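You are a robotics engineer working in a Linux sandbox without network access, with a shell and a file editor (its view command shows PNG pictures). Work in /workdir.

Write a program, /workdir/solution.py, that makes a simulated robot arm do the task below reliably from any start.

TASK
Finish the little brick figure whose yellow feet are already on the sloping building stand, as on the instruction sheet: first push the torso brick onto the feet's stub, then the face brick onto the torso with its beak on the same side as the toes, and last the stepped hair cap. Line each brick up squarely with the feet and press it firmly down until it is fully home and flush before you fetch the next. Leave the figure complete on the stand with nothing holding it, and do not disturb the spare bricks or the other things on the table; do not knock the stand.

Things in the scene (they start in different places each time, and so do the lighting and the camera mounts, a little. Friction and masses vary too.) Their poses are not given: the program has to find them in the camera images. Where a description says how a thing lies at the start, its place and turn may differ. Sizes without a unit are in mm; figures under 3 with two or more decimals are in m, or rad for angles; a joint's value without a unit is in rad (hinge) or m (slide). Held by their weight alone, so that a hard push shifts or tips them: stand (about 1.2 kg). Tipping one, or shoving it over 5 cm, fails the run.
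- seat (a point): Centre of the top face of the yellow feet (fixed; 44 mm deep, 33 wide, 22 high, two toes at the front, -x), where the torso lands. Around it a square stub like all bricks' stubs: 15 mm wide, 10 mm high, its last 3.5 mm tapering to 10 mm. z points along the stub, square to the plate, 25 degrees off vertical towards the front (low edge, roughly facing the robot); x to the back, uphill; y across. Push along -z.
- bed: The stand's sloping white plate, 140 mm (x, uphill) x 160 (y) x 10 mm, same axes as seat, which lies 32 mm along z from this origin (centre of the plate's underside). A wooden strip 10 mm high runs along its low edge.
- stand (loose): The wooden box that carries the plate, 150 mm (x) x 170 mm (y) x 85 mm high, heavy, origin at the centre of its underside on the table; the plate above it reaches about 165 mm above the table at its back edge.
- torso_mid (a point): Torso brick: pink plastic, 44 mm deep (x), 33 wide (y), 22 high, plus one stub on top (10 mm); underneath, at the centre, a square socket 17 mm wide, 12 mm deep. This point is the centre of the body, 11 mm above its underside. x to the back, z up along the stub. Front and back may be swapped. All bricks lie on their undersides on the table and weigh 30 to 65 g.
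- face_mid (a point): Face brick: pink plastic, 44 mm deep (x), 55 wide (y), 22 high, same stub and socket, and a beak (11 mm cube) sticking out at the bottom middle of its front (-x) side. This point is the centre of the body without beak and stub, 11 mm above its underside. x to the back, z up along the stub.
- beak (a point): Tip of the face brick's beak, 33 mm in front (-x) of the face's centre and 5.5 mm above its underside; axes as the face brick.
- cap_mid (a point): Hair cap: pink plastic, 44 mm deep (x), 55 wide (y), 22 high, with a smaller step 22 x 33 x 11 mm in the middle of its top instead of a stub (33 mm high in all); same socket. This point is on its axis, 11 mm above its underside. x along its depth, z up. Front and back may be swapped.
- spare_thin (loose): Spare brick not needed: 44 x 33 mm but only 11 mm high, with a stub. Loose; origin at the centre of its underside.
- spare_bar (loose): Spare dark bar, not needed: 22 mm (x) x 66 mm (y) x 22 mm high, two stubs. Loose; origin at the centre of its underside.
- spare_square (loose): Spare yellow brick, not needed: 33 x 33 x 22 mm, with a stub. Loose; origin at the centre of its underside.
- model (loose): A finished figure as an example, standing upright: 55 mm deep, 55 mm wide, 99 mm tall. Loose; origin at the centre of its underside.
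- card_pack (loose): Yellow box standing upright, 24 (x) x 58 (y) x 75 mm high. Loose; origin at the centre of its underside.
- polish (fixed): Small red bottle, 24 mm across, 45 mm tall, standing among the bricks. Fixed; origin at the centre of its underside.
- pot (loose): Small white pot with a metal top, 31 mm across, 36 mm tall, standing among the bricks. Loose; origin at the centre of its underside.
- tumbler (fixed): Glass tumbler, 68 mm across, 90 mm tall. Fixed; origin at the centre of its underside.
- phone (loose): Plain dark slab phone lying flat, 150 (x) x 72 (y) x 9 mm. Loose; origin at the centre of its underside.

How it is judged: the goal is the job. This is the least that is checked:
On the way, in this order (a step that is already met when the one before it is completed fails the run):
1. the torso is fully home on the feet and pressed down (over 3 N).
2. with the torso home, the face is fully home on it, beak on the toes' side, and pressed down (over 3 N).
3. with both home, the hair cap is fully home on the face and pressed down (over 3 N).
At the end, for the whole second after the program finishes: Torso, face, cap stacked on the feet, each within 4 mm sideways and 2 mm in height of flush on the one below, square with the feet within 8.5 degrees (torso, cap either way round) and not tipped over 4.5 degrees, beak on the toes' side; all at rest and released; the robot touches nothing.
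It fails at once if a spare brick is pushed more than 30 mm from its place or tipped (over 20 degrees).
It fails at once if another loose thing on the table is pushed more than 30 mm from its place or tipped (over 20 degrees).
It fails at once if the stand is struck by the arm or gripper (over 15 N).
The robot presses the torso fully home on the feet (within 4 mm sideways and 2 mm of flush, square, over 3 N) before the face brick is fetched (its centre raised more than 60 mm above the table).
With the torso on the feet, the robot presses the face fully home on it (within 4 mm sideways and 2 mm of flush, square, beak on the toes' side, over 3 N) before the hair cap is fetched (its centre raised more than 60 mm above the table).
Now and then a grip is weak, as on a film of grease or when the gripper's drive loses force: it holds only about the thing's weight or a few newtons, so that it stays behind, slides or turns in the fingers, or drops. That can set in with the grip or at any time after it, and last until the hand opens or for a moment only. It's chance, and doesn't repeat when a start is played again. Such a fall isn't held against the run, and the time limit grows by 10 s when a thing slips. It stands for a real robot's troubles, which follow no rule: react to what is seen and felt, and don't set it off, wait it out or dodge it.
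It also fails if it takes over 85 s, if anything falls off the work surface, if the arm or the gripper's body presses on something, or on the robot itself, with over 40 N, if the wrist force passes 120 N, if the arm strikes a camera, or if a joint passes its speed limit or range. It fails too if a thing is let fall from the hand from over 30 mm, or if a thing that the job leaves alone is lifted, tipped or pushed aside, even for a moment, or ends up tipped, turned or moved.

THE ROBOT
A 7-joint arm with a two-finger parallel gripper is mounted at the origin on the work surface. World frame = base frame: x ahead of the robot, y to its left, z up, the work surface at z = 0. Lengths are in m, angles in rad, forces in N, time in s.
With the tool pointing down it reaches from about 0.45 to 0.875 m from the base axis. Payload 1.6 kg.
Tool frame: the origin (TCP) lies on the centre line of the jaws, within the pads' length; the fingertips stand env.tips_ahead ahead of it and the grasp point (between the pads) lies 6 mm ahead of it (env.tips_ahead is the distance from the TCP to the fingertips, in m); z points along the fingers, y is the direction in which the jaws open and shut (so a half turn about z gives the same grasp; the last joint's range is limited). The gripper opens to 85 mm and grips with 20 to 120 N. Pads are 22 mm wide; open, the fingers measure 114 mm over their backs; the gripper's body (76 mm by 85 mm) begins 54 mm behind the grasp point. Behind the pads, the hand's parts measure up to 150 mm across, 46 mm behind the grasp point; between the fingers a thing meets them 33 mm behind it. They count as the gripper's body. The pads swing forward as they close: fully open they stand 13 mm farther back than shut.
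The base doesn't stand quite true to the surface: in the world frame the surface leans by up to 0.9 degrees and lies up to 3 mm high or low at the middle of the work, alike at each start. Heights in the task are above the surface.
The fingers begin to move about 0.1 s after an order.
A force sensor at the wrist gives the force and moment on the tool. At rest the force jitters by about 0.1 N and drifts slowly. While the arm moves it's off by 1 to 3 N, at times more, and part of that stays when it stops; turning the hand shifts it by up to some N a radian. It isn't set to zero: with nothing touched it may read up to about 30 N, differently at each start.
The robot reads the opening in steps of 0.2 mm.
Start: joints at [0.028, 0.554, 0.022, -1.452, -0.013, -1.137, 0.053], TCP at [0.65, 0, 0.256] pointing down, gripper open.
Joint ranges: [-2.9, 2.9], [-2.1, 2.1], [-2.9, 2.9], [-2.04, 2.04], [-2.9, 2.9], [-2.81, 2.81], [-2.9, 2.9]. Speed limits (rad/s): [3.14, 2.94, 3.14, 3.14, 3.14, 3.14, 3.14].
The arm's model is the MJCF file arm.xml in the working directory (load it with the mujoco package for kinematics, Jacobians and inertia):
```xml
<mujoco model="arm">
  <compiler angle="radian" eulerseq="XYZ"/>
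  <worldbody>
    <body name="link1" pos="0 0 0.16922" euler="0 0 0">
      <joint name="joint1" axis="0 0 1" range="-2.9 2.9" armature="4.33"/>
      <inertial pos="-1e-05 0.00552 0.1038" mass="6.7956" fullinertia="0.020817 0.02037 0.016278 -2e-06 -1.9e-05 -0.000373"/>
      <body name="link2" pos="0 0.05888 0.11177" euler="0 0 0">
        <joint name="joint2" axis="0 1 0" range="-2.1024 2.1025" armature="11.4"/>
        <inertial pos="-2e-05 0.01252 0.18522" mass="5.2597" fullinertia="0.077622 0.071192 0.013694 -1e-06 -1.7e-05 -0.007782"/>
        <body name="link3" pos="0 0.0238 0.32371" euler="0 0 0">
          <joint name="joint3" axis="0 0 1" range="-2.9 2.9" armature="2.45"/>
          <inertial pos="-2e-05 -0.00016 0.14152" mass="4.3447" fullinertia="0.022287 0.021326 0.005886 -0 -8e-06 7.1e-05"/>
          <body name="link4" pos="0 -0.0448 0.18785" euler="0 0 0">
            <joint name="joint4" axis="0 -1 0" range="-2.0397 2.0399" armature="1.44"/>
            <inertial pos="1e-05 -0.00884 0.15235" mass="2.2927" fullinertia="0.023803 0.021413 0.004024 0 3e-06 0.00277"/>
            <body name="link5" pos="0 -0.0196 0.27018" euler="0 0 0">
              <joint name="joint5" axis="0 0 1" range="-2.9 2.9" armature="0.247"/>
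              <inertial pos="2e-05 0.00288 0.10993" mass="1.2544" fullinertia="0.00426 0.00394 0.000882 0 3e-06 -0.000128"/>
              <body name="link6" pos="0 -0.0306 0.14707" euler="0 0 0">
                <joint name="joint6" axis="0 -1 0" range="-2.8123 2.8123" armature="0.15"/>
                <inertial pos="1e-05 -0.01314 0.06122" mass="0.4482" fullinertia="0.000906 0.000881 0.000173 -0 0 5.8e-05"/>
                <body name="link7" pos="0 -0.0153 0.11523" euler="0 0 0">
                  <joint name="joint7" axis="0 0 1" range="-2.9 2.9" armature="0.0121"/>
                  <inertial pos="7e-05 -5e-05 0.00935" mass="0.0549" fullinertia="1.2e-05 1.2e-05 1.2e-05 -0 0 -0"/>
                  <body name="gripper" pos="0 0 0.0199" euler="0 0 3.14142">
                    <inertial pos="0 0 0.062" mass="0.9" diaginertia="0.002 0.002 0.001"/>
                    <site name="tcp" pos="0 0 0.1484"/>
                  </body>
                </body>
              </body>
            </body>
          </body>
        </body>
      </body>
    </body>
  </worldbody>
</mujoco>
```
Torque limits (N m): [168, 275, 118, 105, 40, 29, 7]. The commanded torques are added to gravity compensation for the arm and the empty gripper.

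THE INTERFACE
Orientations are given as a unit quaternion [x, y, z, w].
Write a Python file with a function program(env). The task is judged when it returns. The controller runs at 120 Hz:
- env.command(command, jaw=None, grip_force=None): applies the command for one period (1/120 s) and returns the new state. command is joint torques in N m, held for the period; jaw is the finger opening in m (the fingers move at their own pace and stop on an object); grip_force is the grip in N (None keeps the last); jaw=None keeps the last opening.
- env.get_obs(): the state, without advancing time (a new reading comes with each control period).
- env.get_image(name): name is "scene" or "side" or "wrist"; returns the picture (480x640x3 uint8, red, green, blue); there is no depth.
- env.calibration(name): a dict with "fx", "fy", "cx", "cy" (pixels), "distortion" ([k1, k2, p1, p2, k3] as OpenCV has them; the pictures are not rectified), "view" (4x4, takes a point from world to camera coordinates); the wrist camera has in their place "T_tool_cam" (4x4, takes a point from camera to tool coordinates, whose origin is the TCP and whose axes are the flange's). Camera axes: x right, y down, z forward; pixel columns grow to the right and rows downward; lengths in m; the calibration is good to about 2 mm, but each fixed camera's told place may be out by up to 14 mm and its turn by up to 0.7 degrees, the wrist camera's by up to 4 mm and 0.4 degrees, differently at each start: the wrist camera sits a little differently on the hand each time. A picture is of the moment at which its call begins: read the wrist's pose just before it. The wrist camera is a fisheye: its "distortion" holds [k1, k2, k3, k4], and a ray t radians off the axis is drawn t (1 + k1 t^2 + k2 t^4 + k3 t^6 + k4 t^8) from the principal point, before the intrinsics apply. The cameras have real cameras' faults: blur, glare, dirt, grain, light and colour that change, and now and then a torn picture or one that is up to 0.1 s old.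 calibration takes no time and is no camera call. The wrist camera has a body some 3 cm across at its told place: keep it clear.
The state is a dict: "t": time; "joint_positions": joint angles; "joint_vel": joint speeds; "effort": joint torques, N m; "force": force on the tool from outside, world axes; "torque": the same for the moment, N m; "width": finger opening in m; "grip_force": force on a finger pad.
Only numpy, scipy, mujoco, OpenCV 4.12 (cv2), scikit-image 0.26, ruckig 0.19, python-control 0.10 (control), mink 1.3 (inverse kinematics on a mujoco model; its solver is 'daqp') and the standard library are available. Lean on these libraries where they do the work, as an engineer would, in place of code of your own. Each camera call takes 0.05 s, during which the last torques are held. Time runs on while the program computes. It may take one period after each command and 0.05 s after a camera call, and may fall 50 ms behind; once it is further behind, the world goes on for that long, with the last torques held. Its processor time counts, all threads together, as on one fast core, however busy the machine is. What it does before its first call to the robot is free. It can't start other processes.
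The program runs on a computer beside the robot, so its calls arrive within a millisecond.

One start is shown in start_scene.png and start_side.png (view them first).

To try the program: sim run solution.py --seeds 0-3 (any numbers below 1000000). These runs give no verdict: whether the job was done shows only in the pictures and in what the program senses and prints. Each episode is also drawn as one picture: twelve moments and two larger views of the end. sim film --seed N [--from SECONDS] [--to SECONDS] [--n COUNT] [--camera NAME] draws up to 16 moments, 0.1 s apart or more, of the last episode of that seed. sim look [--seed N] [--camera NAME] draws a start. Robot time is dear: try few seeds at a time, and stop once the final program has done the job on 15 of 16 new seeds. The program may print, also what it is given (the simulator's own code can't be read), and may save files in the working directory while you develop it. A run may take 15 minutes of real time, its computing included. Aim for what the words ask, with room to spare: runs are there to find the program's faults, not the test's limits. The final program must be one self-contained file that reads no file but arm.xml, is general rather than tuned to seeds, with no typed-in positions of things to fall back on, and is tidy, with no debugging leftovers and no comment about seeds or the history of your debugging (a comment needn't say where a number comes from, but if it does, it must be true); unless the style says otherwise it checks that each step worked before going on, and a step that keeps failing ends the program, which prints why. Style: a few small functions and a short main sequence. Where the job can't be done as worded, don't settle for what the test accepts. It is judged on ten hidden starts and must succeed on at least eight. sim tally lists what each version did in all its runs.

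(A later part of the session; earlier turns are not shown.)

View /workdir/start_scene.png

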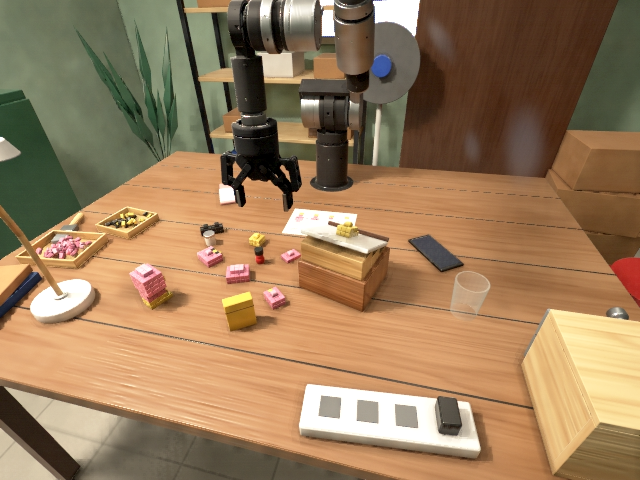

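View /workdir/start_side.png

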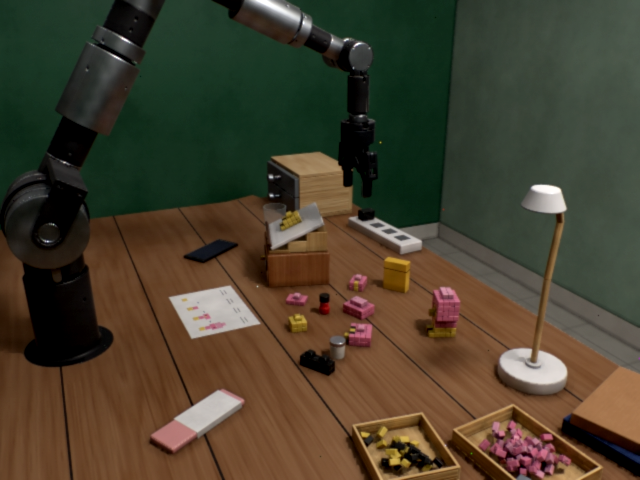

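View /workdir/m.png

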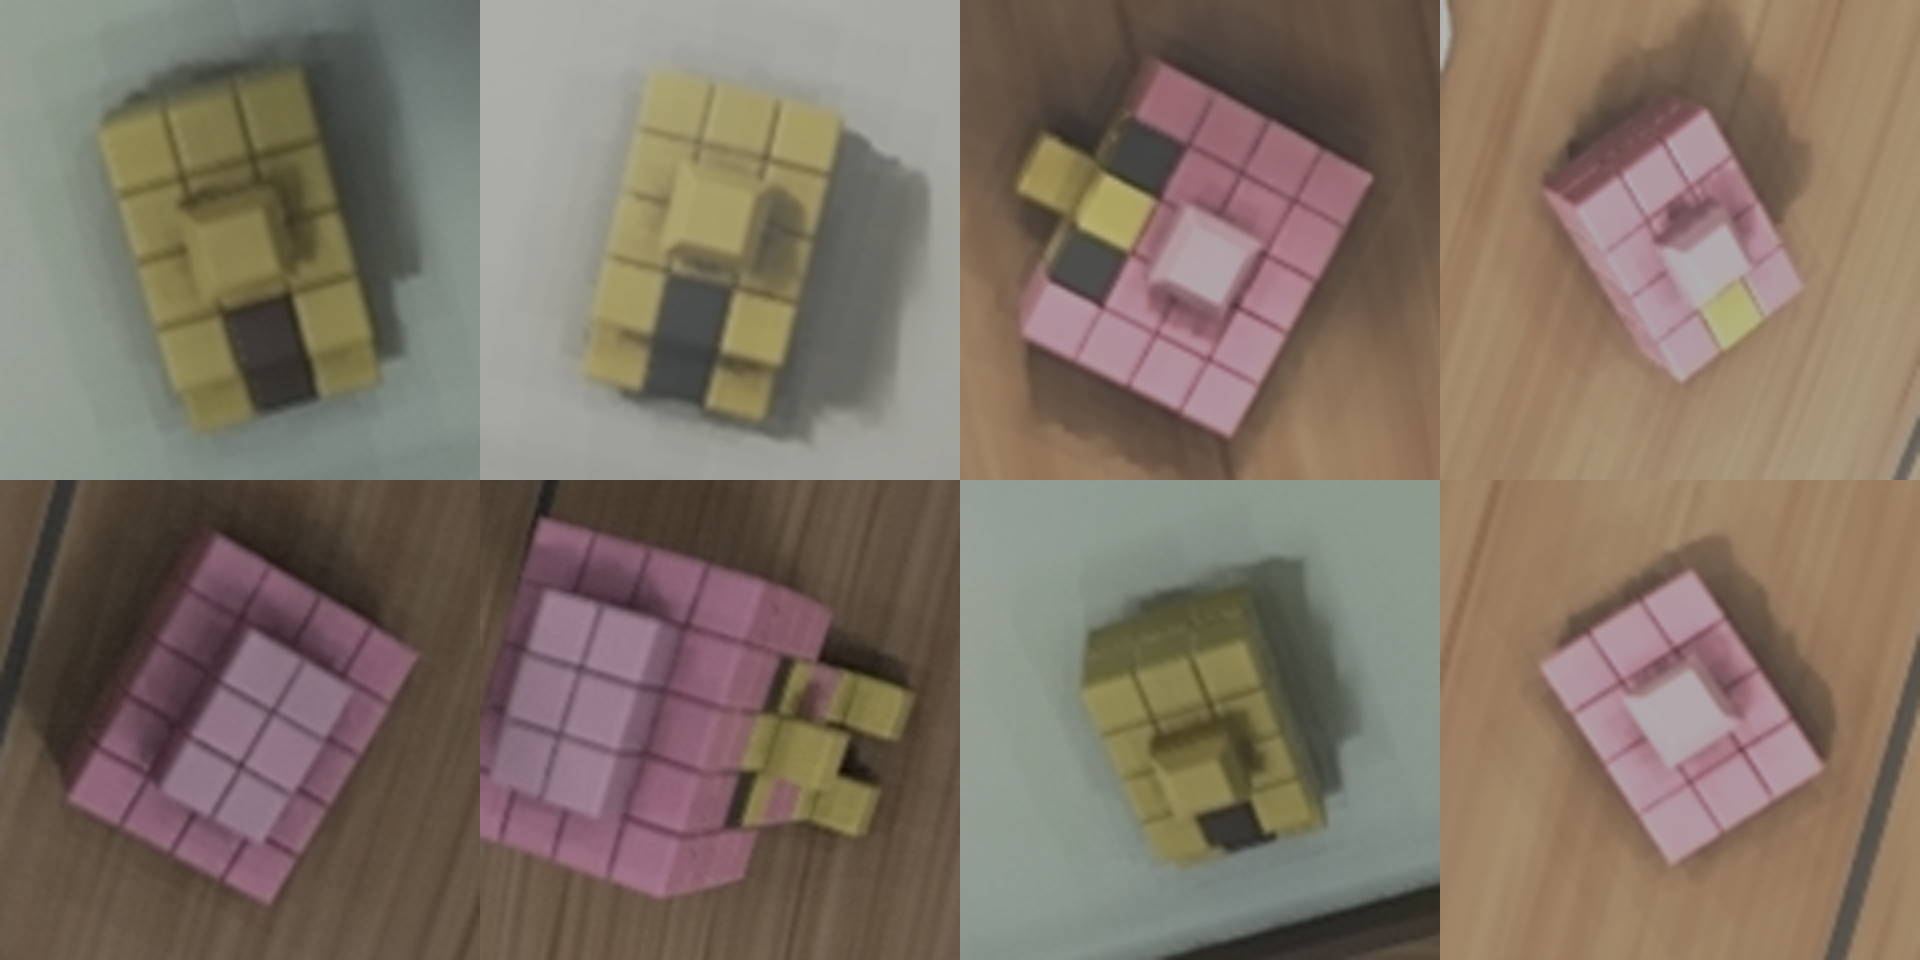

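```bash
cd /workdir; cat > dev/col.py <<'E'
import cv2,numpy as np
out=[]
for i in [1,2,3]+list(range(5,17))+[1]:
    im=cv2.imread(f'pics/look_{i}.png'); f=cv2.GaussianBlur(im.astype(np.float32),(0,0),0.8)+4
    B,G,R=cv2.split(f); u=np.log(R/G); v=np.log(B/G)
    u0,v0=np.median(u[:300]),np.median(v[:300]); print(i,round(u0,2),round(v0,2),np.median(G[:300]))
    H=np.histogram2d(v[:330].ravel(),u[:330].ravel(),bins=(180,240),range=[[-1.2,.6],[-.4,1.2]])[0]
    h=cv2.resize(np.clip(np.log1p(H[::-1])*45,0,255).astype(np.uint8),(480,360),interpolation=0); h=cv2.cvtColor(h,cv2.COLOR_GRAY2BGR)
    cv2.line(h,(120,0),(120,360),(0,0,255));cv2.line(h,(0,120),(480,120),(0,0,255))
    out.append(h)
cv2.imwrite('m.png',np.vstack([np.hstack(out[i:i+4]) for i in (0,4,8,12)]))
E
python dev/col.py
```

View /workdir/m.png

```text
1 0.16 -0.2 85.59858
2 0.2 -0.21 92.21959
3 0.23 -0.18 114.72261
5 0.16 -0.22 122.68353
6 0.26 -0.17 84.20299
7 0.17 -0.16 121.97911
8 0.12 -0.14 123.778305
9 0.22 -0.2 124.49209
10 0.19 -0.15 110.6561
11 0.22 -0.18 113.507195
12 0.17 -0.26 129.68463
13 0.19 -0.21 87.60099
14 0.19 -0.22 97.67853
15 0.25 -0.18 109.87913
16 0.17 -0.13 112.64773
1 0.16 -0.2 85.59858
```

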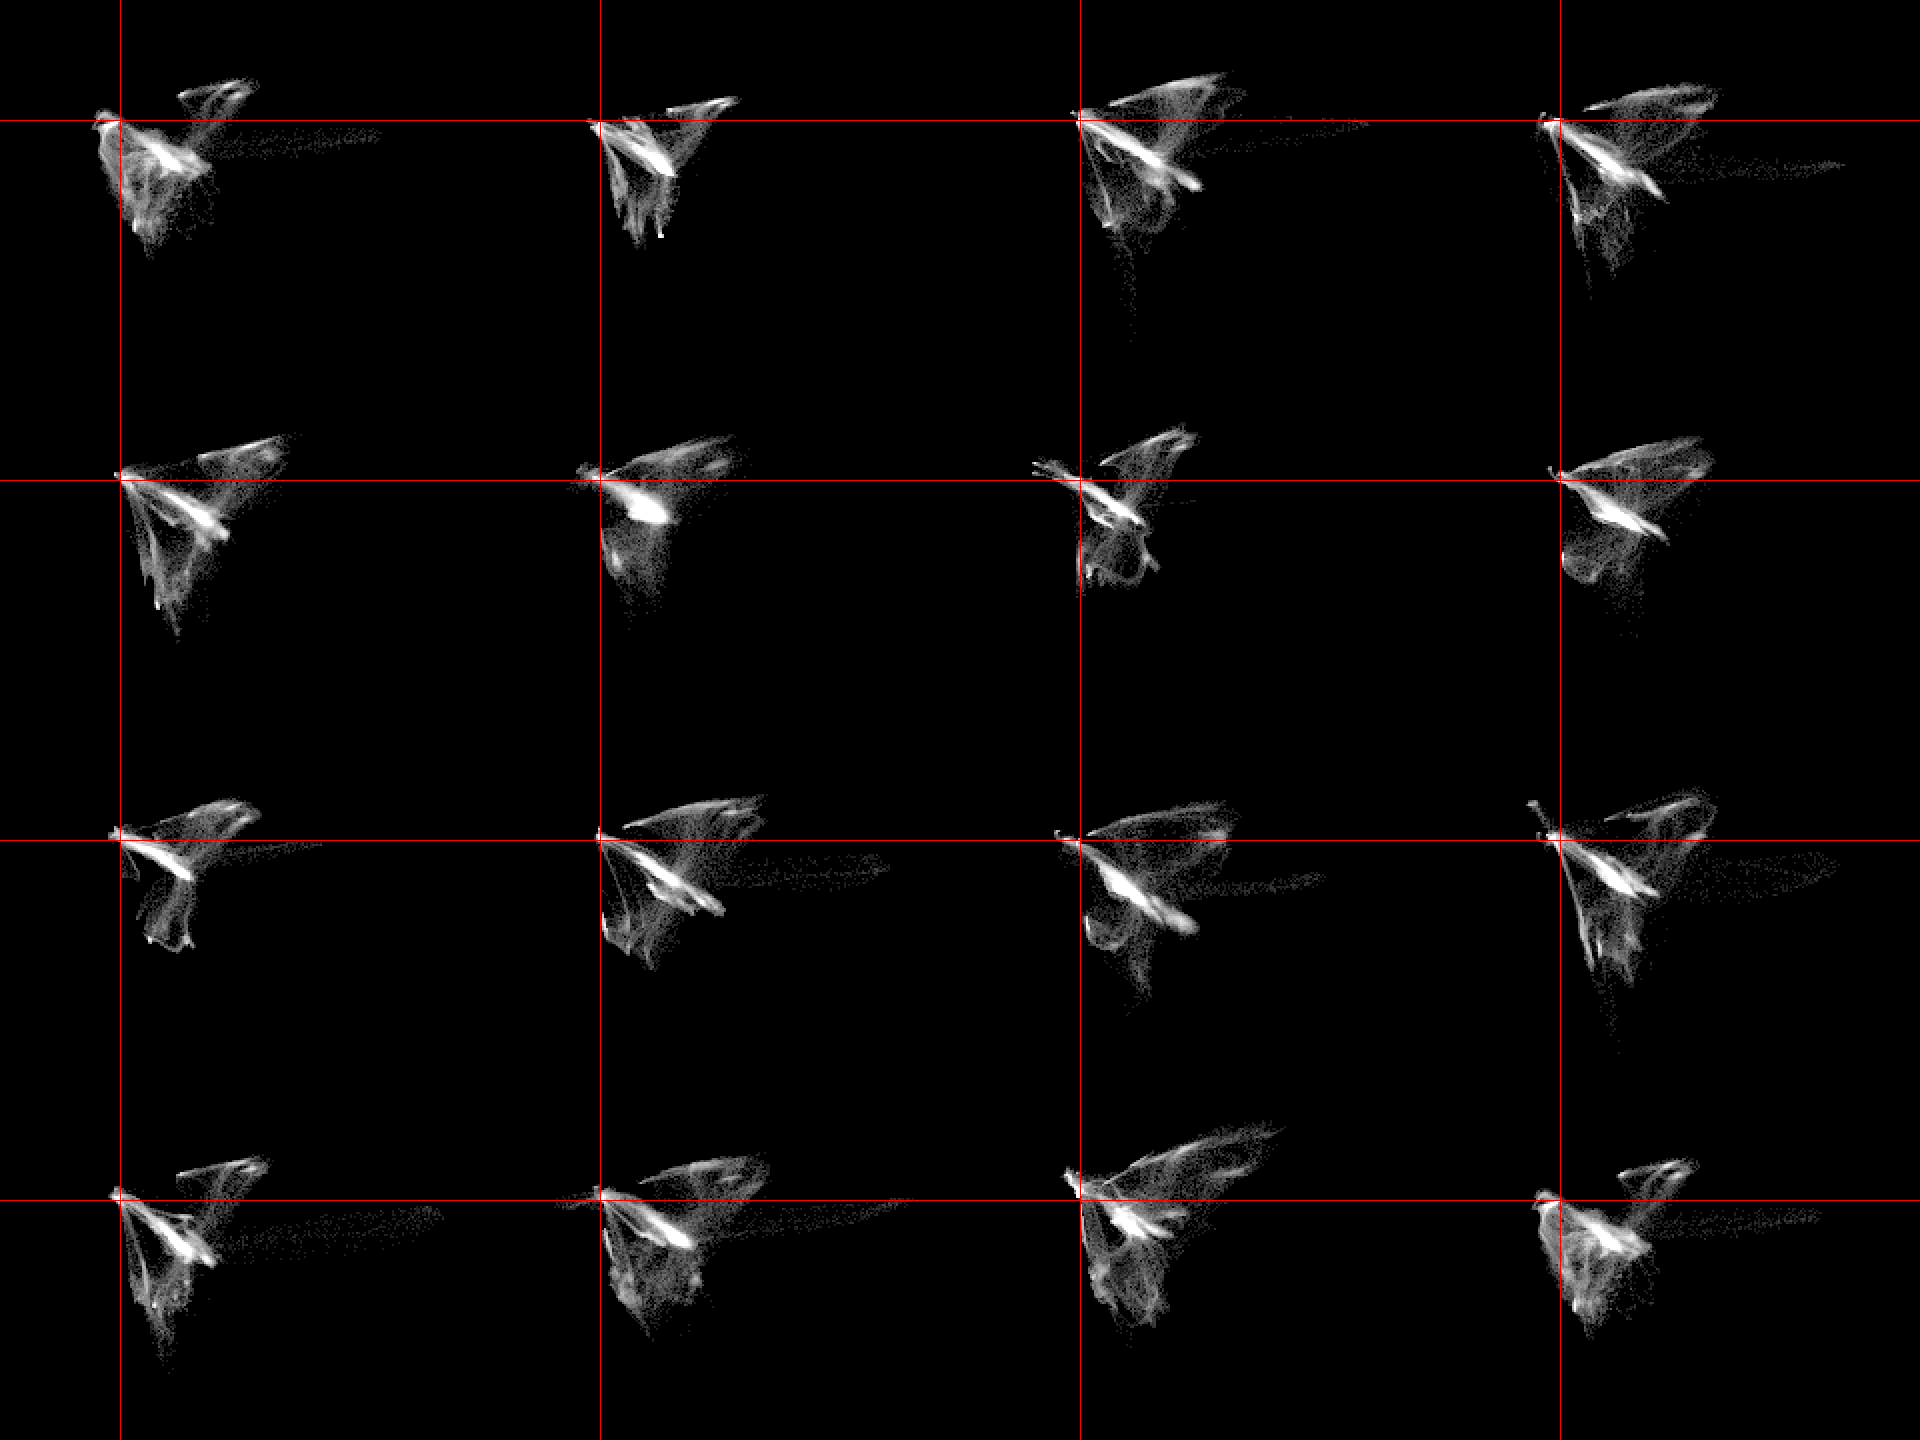

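```bash
cd /workdir; cat > dev/head.py <<'E'
"""Builds the brick figure (torso, face, hair cap) on the feet on the sloping stand.

The wrist camera finds the bricks by comparing box models with its pictures, and
measures them, and its own mount, from their outlines and the grid on their tops.
Each brick is measured again in the hand, pressed home by feel and then inspected.
"""
import time
from dataclasses import dataclass, field

import cv2
import mink
import mujoco
import numpy as np
import ruckig
from numpy.linalg import inv, norm
from scipy import ndimage
from scipy.optimize import least_squares
from scipy.spatial.transform import Rotation

DT = 1 / 120
MM = 1e-3
DEG = np.pi / 180
SLOPE = 25 * DEG
CUBE = 11 * MM               # the bricks are drawn as cubes of this size
LAYER = 22 * MM              # height of a brick's body
DOWN = np.diag([1.0, -1.0, -1.0, 1.0])
OTHER, PINK, YELLOW, HIDDEN = range(4)


class Failed(Exception):
    """A step went wrong and trying again did not help."""


# ---------------------------------------------------------------- geometry

def pose(xyz=(0, 0, 0), turn=(0, 0, 0)):
    T = np.eye(4)
    T[:3, :3] = cv2.Rodrigues(np.array(turn, float))[0]
    T[:3, 3] = xyz
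    return T


def yawed(angle, xyz=(0, 0, 0)):
    return pose(xyz, (0, 0, angle))


def raised(T, height):
    return T @ pose((0, 0, height))


def turn_of(T):
    return Rotation.from_matrix(T[:3, :3]).as_rotvec()


def apply(T, points):
    return points @ T[:3, :3].T + T[:3, 3]


def box(x, y, z):
    """Low and high corner from ranges in mm; a single number is a centred width."""
    return np.array([(-r / 2, r / 2) if np.isscalar(r) else sorted(r) for r in (x, y, z)]).T * MM


def inside(boxes, points):
    boxes = np.reshape(boxes, (-1, 2, 1, 3))
    return ((points >= boxes[:, 0]) & (points <= boxes[:, 1])).all(2).any(0)


def cast(boxes, origin, rays):
    """How far along each ray the first box is met (inf for none)."""
    ends = (boxes - origin)[..., None] / (rays.T + 1e-12)
    near, far = np.minimum(ends[:, 0], ends[:, 1]).max(1), np.maximum(ends[:, 0], ends[:, 1]).min(1)
    return np.where((near < far) & (near > 0), near, np.inf).min(0)


def hand_boxes(opening, tips):
    """The gripper in the tool frame, for a jaw opening and a fingertip depth."""
    half, tip = opening / 2 / MM, tips / MM
    parts = [box(76, 85, (-150, -48)), box(40, 60, (-50, -40))]
    for side in (-1, 1):
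        parts += [box(22, (side * half, side * (half + 14.5)), (tip - 38, tip)),
                  box(30, (side * half, side * (half + 24)), (tip - 50, tip - 30)),
                  box(40, (side * 20, side * (half + 33)), (-80, tip - 46))]
    return np.array(parts)


class Shape:
    """A brick as boxes, with its origin at the centre of its underside."""

    def __init__(self, name, colour, width, extras, patches=(), height=22):
        self.name, self.colour, self.patches = name, colour, patches
        self.size = np.array([44, width, height]) * MM
        self.boxes = np.array([box(44, width, (0, height)), *extras])
        self.edges = self._lines(self.boxes[[b[1, 2] - b[0, 2] > 10.5 * MM for b in self.boxes]], grid=False)
        self.grid = self._lines(self.boxes[[b[1, 0] - b[0, 0] > 20 * MM for b in self.boxes]], grid=True)

    @staticmethod
    def _lines(boxes, grid):
        """Points (and line directions) along the boxes' edges or the grid on their tops."""
        samples = []
        for low, high in boxes:
            marks = [np.arange(low[i] + CUBE, high[i] - MM, CUBE) if grid and i < 2
                     else [high[i]] if grid else [low[i], high[i]] for i in range(3)]
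            for axis in range(2 if grid else 3):
                along = np.arange(low[axis] + CUBE / 4, high[axis], CUBE / 2)
                spots = np.meshgrid(*[along if i == axis else marks[i] for i in range(3)])
                samples += [[p, np.eye(3)[axis]] for p in np.reshape(spots, (3, -1)).T]
        return np.array(samples)

    def colour_at(self, points):
        colours = np.full(len(points), self.colour)
        for patch, colour in self.patches:
            colours[inside(patch, points)] = colour
        return colours


def stub(base):
    return [box(15, 15, (base, base + 7)), box(11, 11, (base, base + 10))]


FEET = Shape("feet", YELLOW, 33, stub(22) + [box((-33, -22), (s * 5.5, s * 16.5), (0, 11)) for s in (-1, 1)],
             [(box((-23, -11), 11, (-1, 23)), OTHER)])
TORSO = Shape("torso", PINK, 33, stub(22), [(box((-23, -11), 11, (-1, 23)), YELLOW)])
FACE = Shape("face", PINK, 55, stub(22) + [box((-33, -22), 11, (0, 11))],
             [(box((-34, -11), 33, (-1, 23)), YELLOW), (box((-23, -11), 33, (11, 23)), OTHER),
              (box((-23, -11), 11, (11, 23)), YELLOW)])
CAP = Shape("cap", PINK, 55, [box(22, 33, (22, 33))])
THIN = Shape("thin spare", PINK, 33, stub(11), height=11)


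@dataclass(eq=False)
class Thing:
    shape: Shape
    T: np.ndarray
    score: float = 0.0


E
cat > dev/vision.py <<'E'
# ---------------------------------------------------------------- vision

class View:
    """A wrist picture, its colour classes and the hand's pose when it was taken."""

    def __init__(self, picture, tool, hand):
        self.tool, self.hand = tool, hand
        red, green, blue = cv2.split(cv2.GaussianBlur(picture.astype(np.float32), (0, 0), 0.7) + 4)
        self.shade = cv2.log(red + green)
        self.tint = {PINK: blue - green + 0.3 * (red - green), YELLOW: green - blue - 0.8 * (red - green)}
        chroma, hue = cv2.cartToPolar(cv2.log(red / green), cv2.log(blue / green), angleInDegrees=True)
        self.labels = np.zeros(hue.shape, np.uint8)
        self.labels[((hue > 349) | (hue < 45)) & (chroma > 0.07) & (chroma < 0.8)] = PINK
        self.labels[(hue > 250) & (hue < 296) & (chroma > 0.2)] = YELLOW
        self.wood = (hue > 298) & (hue < 342) & (chroma > 0.09)


class Eye:
    """The wrist camera. `breathe` is called often so that the arm stays under control."""

    def __init__(self, calibration, breathe):
        c = calibration
        self.K = np.array([[c["fx"], 0, c["cx"]], [0, c["fy"], c["cy"]], [0, 0, 1]])
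        self.D = np.array(c["distortion"], float)
        self.told = self.mount = np.array(c["T_tool_cam"])
        self.breathe = breathe

    def pixels(self, points):
        """Camera-frame points to pixels."""
        flat = points[:, :2] / np.maximum(points[:, 2:], MM)
        return cv2.fisheye.distortPoints(flat[None], self.K, self.D)[0]

    def rays(self, pixels):
        flat = cv2.fisheye.undistortPoints(np.array(pixels, float)[None], self.K, self.D)[0]
        rays = np.c_[flat, np.ones(len(flat))]
        return rays / norm(rays, axis=1, keepdims=True)

    def camera(self, view):
        return view.tool @ self.mount

    def clear(self, view, pixels, rays):
        """Which pixels lie in the picture and are not covered by the hand."""
        margin = np.array([[-2], [2]]) * MM * [1, 0.25, 1]
        covered = cast(view.hand + margin, self.mount[:3, 3], rays @ self.mount[:3, :3].T) < np.inf
        return ~covered & ((pixels > 3) & (pixels < np.array(view.labels.shape[::-1]) - 4)).all(1)

    def window(self, view, centre):
        """Pixels round a world point: their rays and their colour classes."""
        centre = apply(inv(self.camera(view)), centre[None])
        reach = 45 * MM * self.K[0, 0] / norm(centre)
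        steps = np.linspace(-reach, reach, 36)
        pixels = np.rint(self.pixels(centre) + np.reshape(np.meshgrid(steps, steps), (2, -1)).T)
        rays = self.rays(pixels)
        keep = self.clear(view, pixels, rays)
        column, row = pixels[keep].astype(int).T
        return rays[keep] @ self.camera(view)[:3, :3].T, view.labels[row, column]

    def render(self, view, shape, T, rays):
        """The colour class that each world ray should show, and which rays meet the brick."""
        origin, rays = apply(inv(T), self.camera(view)[:3, 3]), rays @ T[:3, :3]
        depth = cast(shape.boxes, origin, rays)
        hit = depth < np.inf
        labels = np.zeros(len(rays), int)
        labels[hit] = shape.colour_at(origin + rays[hit] * depth[hit, None])
        self.breathe()
        return labels, hit

    @staticmethod
    def overlap(drawn, seen):
        return ((drawn == seen) & (drawn > 0)).sum() / max(1, ((drawn > 0) | (seen > 0)).sum())

    def agreement(self, thing, views):
        """How well the brick's colours match the views that show it, from 0 to 1."""
        scores = []
        for view in views:
            rays, seen = self.window(view, raised(thing.T, CUBE)[:3, 3])
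            drawn, hit = self.render(view, thing.shape, thing.T, rays)
            if hit.sum() > 150:
                halo = thing.shape.boxes + np.array([[-7], [7]]) * MM
                near = cast(halo, apply(inv(thing.T), self.camera(view)[:3, 3]), rays @ thing.T[:3, :3]) < np.inf
                scores.append(self.overlap(drawn[near], seen[near]))
        return np.mean(sorted(scores)[len(scores) // 4:]) if scores else 0.0

    def blobs(self, view, colour, height):
        """World points, at this height, of the brick-sized patches of a colour."""
        mask = cv2.morphologyEx((view.labels == colour).astype(np.uint8), cv2.MORPH_OPEN, np.ones((3, 3)))
        _, _, stats, centres = cv2.connectedComponentsWithStats(mask)
        camera, found = self.camera(view), []
        for area, centre in zip(stats[1:, cv2.CC_STAT_AREA], centres[1:]):
            ray = camera[:3, :3] @ self.rays([centre])[0]
            distance = (height - camera[2, 3]) / ray[2]
            if distance > 0 and 600 < area * (distance / self.K[0, 0] / MM) ** 2 < 5000:
                found.append(camera[:3, 3] + distance * ray)
        return found

    def match(self, view, shape, centre, attitudes):
        """The brick that best explains a patch, of the given attitudes, slid level onto it."""
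        rays, seen = self.window(view, centre)
        eye = self.camera(view)[:3, 3]
        ground = eye + rays * ((centre[2] - eye[2]) / rays[:, 2:])
        seen = np.where(norm(ground - centre, axis=1) < 42 * MM, seen, OTHER)
        best = Thing(shape, np.eye(4))
        for attitude in attitudes:
            T = pose((*(centre - attitude[:3, 2] * CUBE)[:2], 0)) @ attitude
            drawn = self.render(view, shape, T, rays)[0]
            if (drawn == shape.colour).any() and (seen == shape.colour).any():
                T = pose(ground[seen == shape.colour].mean(0) - ground[drawn == shape.colour].mean(0)) @ T
                score = self.overlap(self.render(view, shape, T, rays)[0], seen)
                if score > best.score:
                    best = Thing(shape, T, score)
        return best

    def trace(self, view, thing, reach):
        """Finds the brick's outline and grid within `reach` (m) of where they should be.

        Rows: model point (3), normal in the picture (2), offset along it, weight.
        """
        shape, to_camera = thing.shape, inv(self.camera(view)) @ thing.T
        origin, rows = inv(to_camera)[:3, 3], [np.zeros((0, 7))]
        scale = self.K[0, 0] / norm(to_camera[:3, 3])
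        for lines, is_grid in ((shape.edges, False), (shape.grid, True)):
            points, along = lines[:, 0], lines[:, 1]
            seen_at = apply(to_camera, points)
            pixels = self.pixels(seen_at)
            normal = (self.pixels(apply(to_camera, points + along * MM)) - pixels) @ [[0, 1], [-1, 0]]
            length = norm(normal, axis=1)
            normal /= length[:, None] + 1e-9
            keep = (length > 0.35 * scale * MM) & (cast(shape.boxes, origin, points - origin) > 0.998)
            depths = []
            for side in (-1, 1):
                beside = pixels + side * normal * 1.5 * MM * scale
                rays = self.rays(beside)
                keep &= self.clear(view, beside, rays)
                depths.append(cast(shape.boxes, origin, rays @ to_camera[:3, :3]))
            for side in (-1, 1) if is_grid else (0,):
                keep &= shape.colour_at(points + side * np.cross(along, [0, 0, MM])) == shape.colour
            if is_grid:
                keep &= (np.maximum(*depths) < np.inf) & (abs(np.minimum(*depths) - norm(seen_at, axis=1)) < 3 * MM)
            else:
                keep &= np.isinf(depths[0]) != np.isinf(depths[1])
                normal[np.isinf(depths[0])] *= -1
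            if keep.any():
                shift, found = self._search(view, shape, pixels[keep], normal[keep], reach * scale, is_grid)
                offset = (pixels[keep] * normal[keep]).sum(1) + shift
                rows.append(np.c_[points[keep], normal[keep], offset, np.full(len(shift), 1.0 if is_grid else 0.5)][found])
        self.breathe()
        return np.vstack(rows)

    @staticmethod
    def _search(view, shape, pixels, normal, reach, is_grid):
        """Shift along each normal to a dark grid line, or to where the brick's colour ends."""
        count = int(2 * max(reach, 1.5))
        steps = np.arange(-count - 5, count + 6) / 2
        spots = (pixels[:, None, None] + steps[:, None, None] * normal[:, None, None]
                 + np.array([[-1], [0], [1]]) * (normal @ [[0, 1], [-1, 0]])[:, None, None])
        image = view.shade if is_grid else view.tint[shape.colour]
        p = ndimage.map_coordinates(image, [spots[..., 1], spots[..., 0]], order=1, mode="nearest").mean(2)
        if is_grid:
            response, least = np.minimum(p[:, :-8], p[:, 8:]) - p[:, 4:-4], 0.015
            curve = p[:, 1:-7] + p[:, 7:-1] - 2 * p[:, 4:-4]
        else:
            response, least = p[:, 2:-6] - p[:, 6:-2], 4.0
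            curve = response
        row, peak = np.arange(len(p)), np.where(response > least, curve, -np.inf)[:, 1:-1].argmax(1) + 1
        a, b, c = (curve[row, peak + i] for i in (-1, 0, 1))
        found = (response[row, peak] > least) & (b >= a) & (b >= c)
        return steps[peak + 4] + 0.25 * (c - a) / np.maximum(2 * b - a - c, 1e-6), found

    def fit(self, things, views, slack=(8, 8, 3, 0.7, 0.7, 15), reaches=(4, 2.5, 1.5), calibrate=False):
        """Moves the things (and the camera mount, to calibrate) onto their traced lines.

        `slack` is how far each may be off, in mm and degrees of its own axes.
        Returns the share of the traced points that then agree, and their number.
        """
        starts, count = [thing.T for thing in things], len(things)
        units = np.repeat([MM, DEG], 3)
        x = np.zeros(6 * (count + calibrate))

        def place(x):
            moves = x.reshape(-1, 6) * units
            for thing, start, move in zip(things, starts, moves * slack):
                thing.T = start @ pose(move[:3], move[3:])
            if calibrate:
                self.mount = self.told @ pose(moves[-1, :3] * 2.5, moves[-1, 3:] * 0.3)

        def misses(x):
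            place(x)
            self.breathe()
            to_camera = inv(self.mount)
            points = np.vstack([apply(to_camera @ base @ thing.T, r[:, :3]) for base, thing, r in traces])
            return (self.pixels(points) * rows[:, 3:5]).sum(1) - rows[:, 5]

        for reach in reaches:
            traces = [(inv(view.tool), thing, self.trace(view, thing, reach * MM)) for view in views for thing in things]
            rows = np.vstack([r for _, _, r in traces])
            if len(rows) < 12:
                return 0.0, 0
            x = least_squares(lambda x: np.r_[misses(x) * rows[:, 6] * 2, x], x, loss="soft_l1",
                              f_scale=0.7, ftol=3e-3, max_nfev=8).x
            place(x)
        return np.mean(abs(misses(x)) * rows[:, 6] < 0.6), len(rows)


E
cat > dev/t1.py <<'E'
import sys,pickle
exec(open('dev/head.py').read()+open('dev/vision.py').read())
np.set_printoptions(precision=1,suppress=True,linewidth=150)
c,V=pickle.load(open(sys.argv[1],'rb'))[:2]
eye=Eye(c,lambda:None)
t=time.process_time()
views=[View(v[1],v[0],hand_boxes(.085,.012)) for v in V[:5]]
print('views',time.process_time()-t)
def show(t): return f"{t.shape.name} {t.score:.2f} {t.T[:3,3]*1e3} yaw {np.degrees(np.arctan2(t.T[1,0],t.T[0,0])):.1f} z {np.degrees(t.T[:2,2])}"
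t=time.process_time()
found={}
for b in eye.blobs(views[1],PINK,.015):
    print('blob',b*1e3)
    for s in (TORSO,FACE,CAP,THIN):
        m=eye.match(views[1],s,b,[yawed(a*DEG) for a in range(0,360 if s.patches else 180,15)])
        s0=m.score
        if s0>.5:
            q=eye.fit([m],views[1:2],reaches=(4,2)); m.score=eye.agreement(m,views)
            print('   %.2f'%s0,show(m),q)
            if m.score>found.get(s,Thing(s,0)).score: found[s]=m
for b in eye.blobs(views[0],YELLOW,.15):
    m=eye.match(views[0],FEET,b,[yawed(a*DEG,(0,0,.135))@pose(turn=(0,-SLOPE,0)) for a in range(-60,61,10)])
    s0=m.score;q=eye.fit([m],views[:1],reaches=(4,2)); m.score=eye.agreement(m,views);print('   %.2f'%s0,show(m),q)
    if m.score>found.get(FEET,Thing(s,0)).score: found[FEET]=m
print('coarse',time.process_time()-t);t=time.process_time()
T=list(found.values())
print(eye.fit(T,views,calibrate=True,reaches=(6,4,2.5,1.5)),time.process_time()-t)
d=eye.mount@inv(eye.told);print((eye.mount-eye.told)[:3,3]*1e3,turn_of(d)/DEG*10)
for m in T: m.score=eye.agreement(m,views);print(show(m))
rowsim=[]
for m in T:
  r_=[]
  for v,raw in zip(views,V):
    r=eye.trace(v,m,1.5*MM); tc=inv(eye.camera(v))@m.T
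    ctr=eye.pixels(apply(tc,np.array([[0,0,.011]])))[0]; k=norm(tc[:3,3])/419/.085*320
    M=np.array([[k,0,160-k*ctr[0]],[0,k,160-k*ctr[1]]]); im=cv2.warpAffine(raw[1][...,::-1],M,(320,320),flags=cv2.INTER_CUBIC)
    if len(r):
      p=eye.pixels(apply(tc,r[:,:3])); e=r[:,5]-(p*r[:,3:5]).sum(1)
      for a,n,ee,w in zip(p,r[:,3:5],e,r[:,6]):
        cv2.circle(im,tuple((M@[*a,1]).round().astype(int)),1,(0,255,0) if w==1 else (255,255,0),-1); cv2.circle(im,tuple((M@[*(a+n*ee),1]).round().astype(int)),1,(0,0,255),-1)
      g=r[:,6]==1; cv2.putText(im,'g%.2f e%.2f/%.2f'%(np.std(e[g]),np.median(e[~g]),np.std(e[~g])),(5,15),0,.5,(255,255,255))
    r_.append(im)
  rowsim.append(np.hstack(r_))
g=np.reshape(np.meshgrid(np.arange(640),np.arange(480)),(2,-1)).T
mk=eye.clear(views[0],g,eye.rays(g)).reshape(480,640); im=V[1][1][...,::-1].copy(); im[~mk,1]+=50; im[views[1].labels==1]=(255,0,255); im[views[1].labels==2]=(0,255,255)
w=V[1][1][...,::-1].copy(); w[views[1].wood]=255
cv2.imwrite(sys.argv[2],np.vstack(rowsim+[np.hstack([im,w,np.zeros((480,320,3),np.uint8)])]))
E
export OMP_NUM_THREADS=1; python -W ignore dev/t1.py data/s31866.pkl a.png;python -W ignore dev/t1.py data/s83004.pkl b.png
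```

View /workdir/a.png

```text
views 0.031369992999999985
blob [ 739.2 -280.8   15. ]
   0.55 face 0.43 [ 741.3 -281.5    0.5] yaw 175.5 z [0.  1.7] (np.float64(0.6521739130434783), 23)
   0.65 cap 0.75 [ 731.3 -266.6   62.2] yaw -5.8 z [-0.7  1.9] (np.float64(0.8382352941176471), 68)
blob [ 554.5 -226.1   15. ]
   0.57 torso 0.60 [ 555.1 -232.4   -1. ] yaw 77.1 z [ 0.3 -0.1] (np.float64(0.95), 20)
   0.78 face 0.71 [ 551.3 -226.7   -3.3] yaw -14.6 z [3.4 0.3] (np.float64(0.8979591836734694), 49)
   0.96 cap 0.89 [ 554.3 -226.5   -0.3] yaw 167.1 z [0.1 0.7] (np.float64(1.0), 63)
   0.57 thin spare 0.59 [ 551.7 -225.9    1. ] yaw 93.6 z [-0. -0.] (np.float64(0.6428571428571429), 14)
blob [ 474.5 -135.4   15. ]
   0.81 torso 0.64 [ 475.5 -133.9    0. ] yaw 90.0 z [0. 0.] (0.0, 0)
   0.74 face 0.87 [ 470.8 -134.8    0.1] yaw -2.8 z [-0.   0.1] (np.float64(1.0), 18)
   0.74 cap 0.83 [ 470.8 -134.8    0.1] yaw 177.2 z [-0.   0.1] (np.float64(1.0), 18)
   0.77 thin spare 0.66 [ 475.4 -133.4    0. ] yaw 90.0 z [0. 0.] (0.0, 0)
blob [461.2 -58.9  15. ]
blob [ 445.4 -247.6   15. ]
blob [332.1 -60.2  15. ]
   0.63 feet 0.61 [788.  412.8 135. ] yaw -50.0 z [-15.6  18.5] (0.0, 0)
   0.38 feet 0.24 [724.9 138.2 135. ] yaw -60.0 z [-12.1  21. ] (0.0, 0)
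   0.55 feet 0.24 [739.7 -42.6 135.7] yaw -51.9 z [-15.6  18.5] (0.0, 0)
   0.34 feet 0.17 [ 713.5 -140.8  135. ] yaw 60.0 z [-12.1 -21. ] (0.0, 0)
   0.36 feet 0.36 [631.6 262.1 135. ] yaw -10.0 z [-23.8   4.2] (0.0, 0)
   0.90 feet 0.85 [638.8 177.8 128.3] yaw 15.4 z [-23.3  -6.4] (np.float64(0.9523809523809523), 42)
   0.56 feet 0.23 [615.1 -54.8 128.7] yaw 58.4 z [-12.2 -20.9] (0.0, 0)
coarse 0.6457309259999999
(np.float64(0.9322314049586777), 605) 0.3490140450000001
[3.1 2.4 0.3] [-0.2 -0.3  1.1]
face 0.92 [ 475.2 -136.7    2.9] yaw -3.8 z [ 0.3 -0. ]
cap 0.96 [ 558.3 -227.9    3.4] yaw 166.9 z [-0.3 -0. ]
torso 0.71 [ 480.6 -131.8    2.8] yaw 86.4 z [1.  0.4]
thin spare 0.54 [ 481.  -131.7   13.5] yaw 86.5 z [0.  0.1]
feet 0.93 [643.7 174.  136.8] yaw 15.4 z [-23.6  -6.6]
views 0.02813384100000005
blob [ 773.2 -224.1   15. ]
   0.57 face 0.40 [ 775.  -222.6    0.1] yaw -165.9 z [-0.8  2.7] (np.float64(0.8181818181818182), 22)
   0.68 cap 0.58 [ 769.7 -221.6   20.6] yaw 7.3 z [ 0.1 -0.1] (np.float64(0.75), 28)
blob [684.3 -80.4  15. ]
   0.51 torso 0.57 [689.4 -78.3   1.1] yaw -130.3 z [ 0.8 -0.9] (np.float64(0.9696969696969697), 33)
   0.87 face 0.79 [682.  -78.3   1.3] yaw -41.3 z [ 0.9 -2.5] (np.float64(1.0), 82)
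   0.78 cap 0.68 [681.8 -77.9  -0.1] yaw 138.7 z [ 1.8 -2.8] (np.float64(0.9538461538461539), 65)
   0.52 thin spare 0.56 [688.1 -79.6   3.9] yaw 48.7 z [ 0.2 -0.1] (np.float64(0.9393939393939394), 33)
blob [ 635.7 -308.7   15. ]
   0.81 torso 0.66 [ 635.7 -310.3   -6.5] yaw 137.9 z [-0.9  0.9] (np.float64(1.0), 38)
   0.59 face 0.51 [ 628.2 -308.7   -1.4] yaw 48.6 z [0.1 0.1] (np.float64(0.9411764705882353), 17)
   0.58 cap 0.53 [ 635.  -309.6    0.1] yaw 71.5 z [-0.1 -0. ] (np.float64(0.75), 12)
   0.95 thin spare 0.77 [ 634.8 -311.3    0.3] yaw 138.0 z [0.1 0.3] (np.float64(0.9827586206896551), 58)
blob [ 473.5 -249.2   15. ]
   0.71 torso 0.57 [ 473.  -256.5    0. ] yaw 60.0 z [0. 0.] (0.0, 0)
   0.71 thin spare 0.63 [ 473.  -256.5    0. ] yaw 60.0 z [0. 0.] (0.0, 0)
blob [ 472.5 -125.6   15. ]
   0.72 torso 0.70 [ 474.1 -124.1    0. ] yaw 90.0 z [0. 0.] (0.0, 0)
   0.79 face 0.80 [ 470.9 -125.2    0.1] yaw -8.0 z [0.  0.1] (np.float64(1.0), 19)
   0.79 cap 0.91 [ 470.9 -125.2    0.1] yaw 172.0 z [0.  0.1] (np.float64(1.0), 19)
   0.72 thin spare 0.61 [ 477.  -119.5   -0.3] yaw 82.5 z [0.  0.1] (np.float64(1.0), 15)
blob [296.4 -97.   15. ]
   0.53 feet 0.24 [750.4 -37.8 135.5] yaw -50.8 z [-15.7  18.5] (0.0, 0)
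   0.88 feet 0.68 [697.9 120.7 130.6] yaw -13.9 z [-23.1   5. ] (np.float64(1.0), 57)
   0.53 feet 0.20 [603.5   0.6 132.2] yaw 55.0 z [-12.1 -20.8] (0.0, 0)
coarse 0.7611545009999998
(np.float64(0.9472), 625) 0.3729009540000001
[ 3.9 -1.2 -1.3] [ 1.8  0.  -1.4]
face 0.89 [ 475.3 -123.5    3.2] yaw -8.4 z [-0.  1.]
cap 0.94 [ 475.4 -123.4    3.1] yaw 172.0 z [0.6 0.3]
torso 0.70 [ 481.6 -118.8    3.2] yaw 82.2 z [0.6 0.4]
thin spare 0.93 [ 639.5 -307.5    5.5] yaw 138.3 z [-0.   0.4]
feet 0.92 [702.  122.9 137.3] yaw -13.9 z [-23.4   5.3]
```

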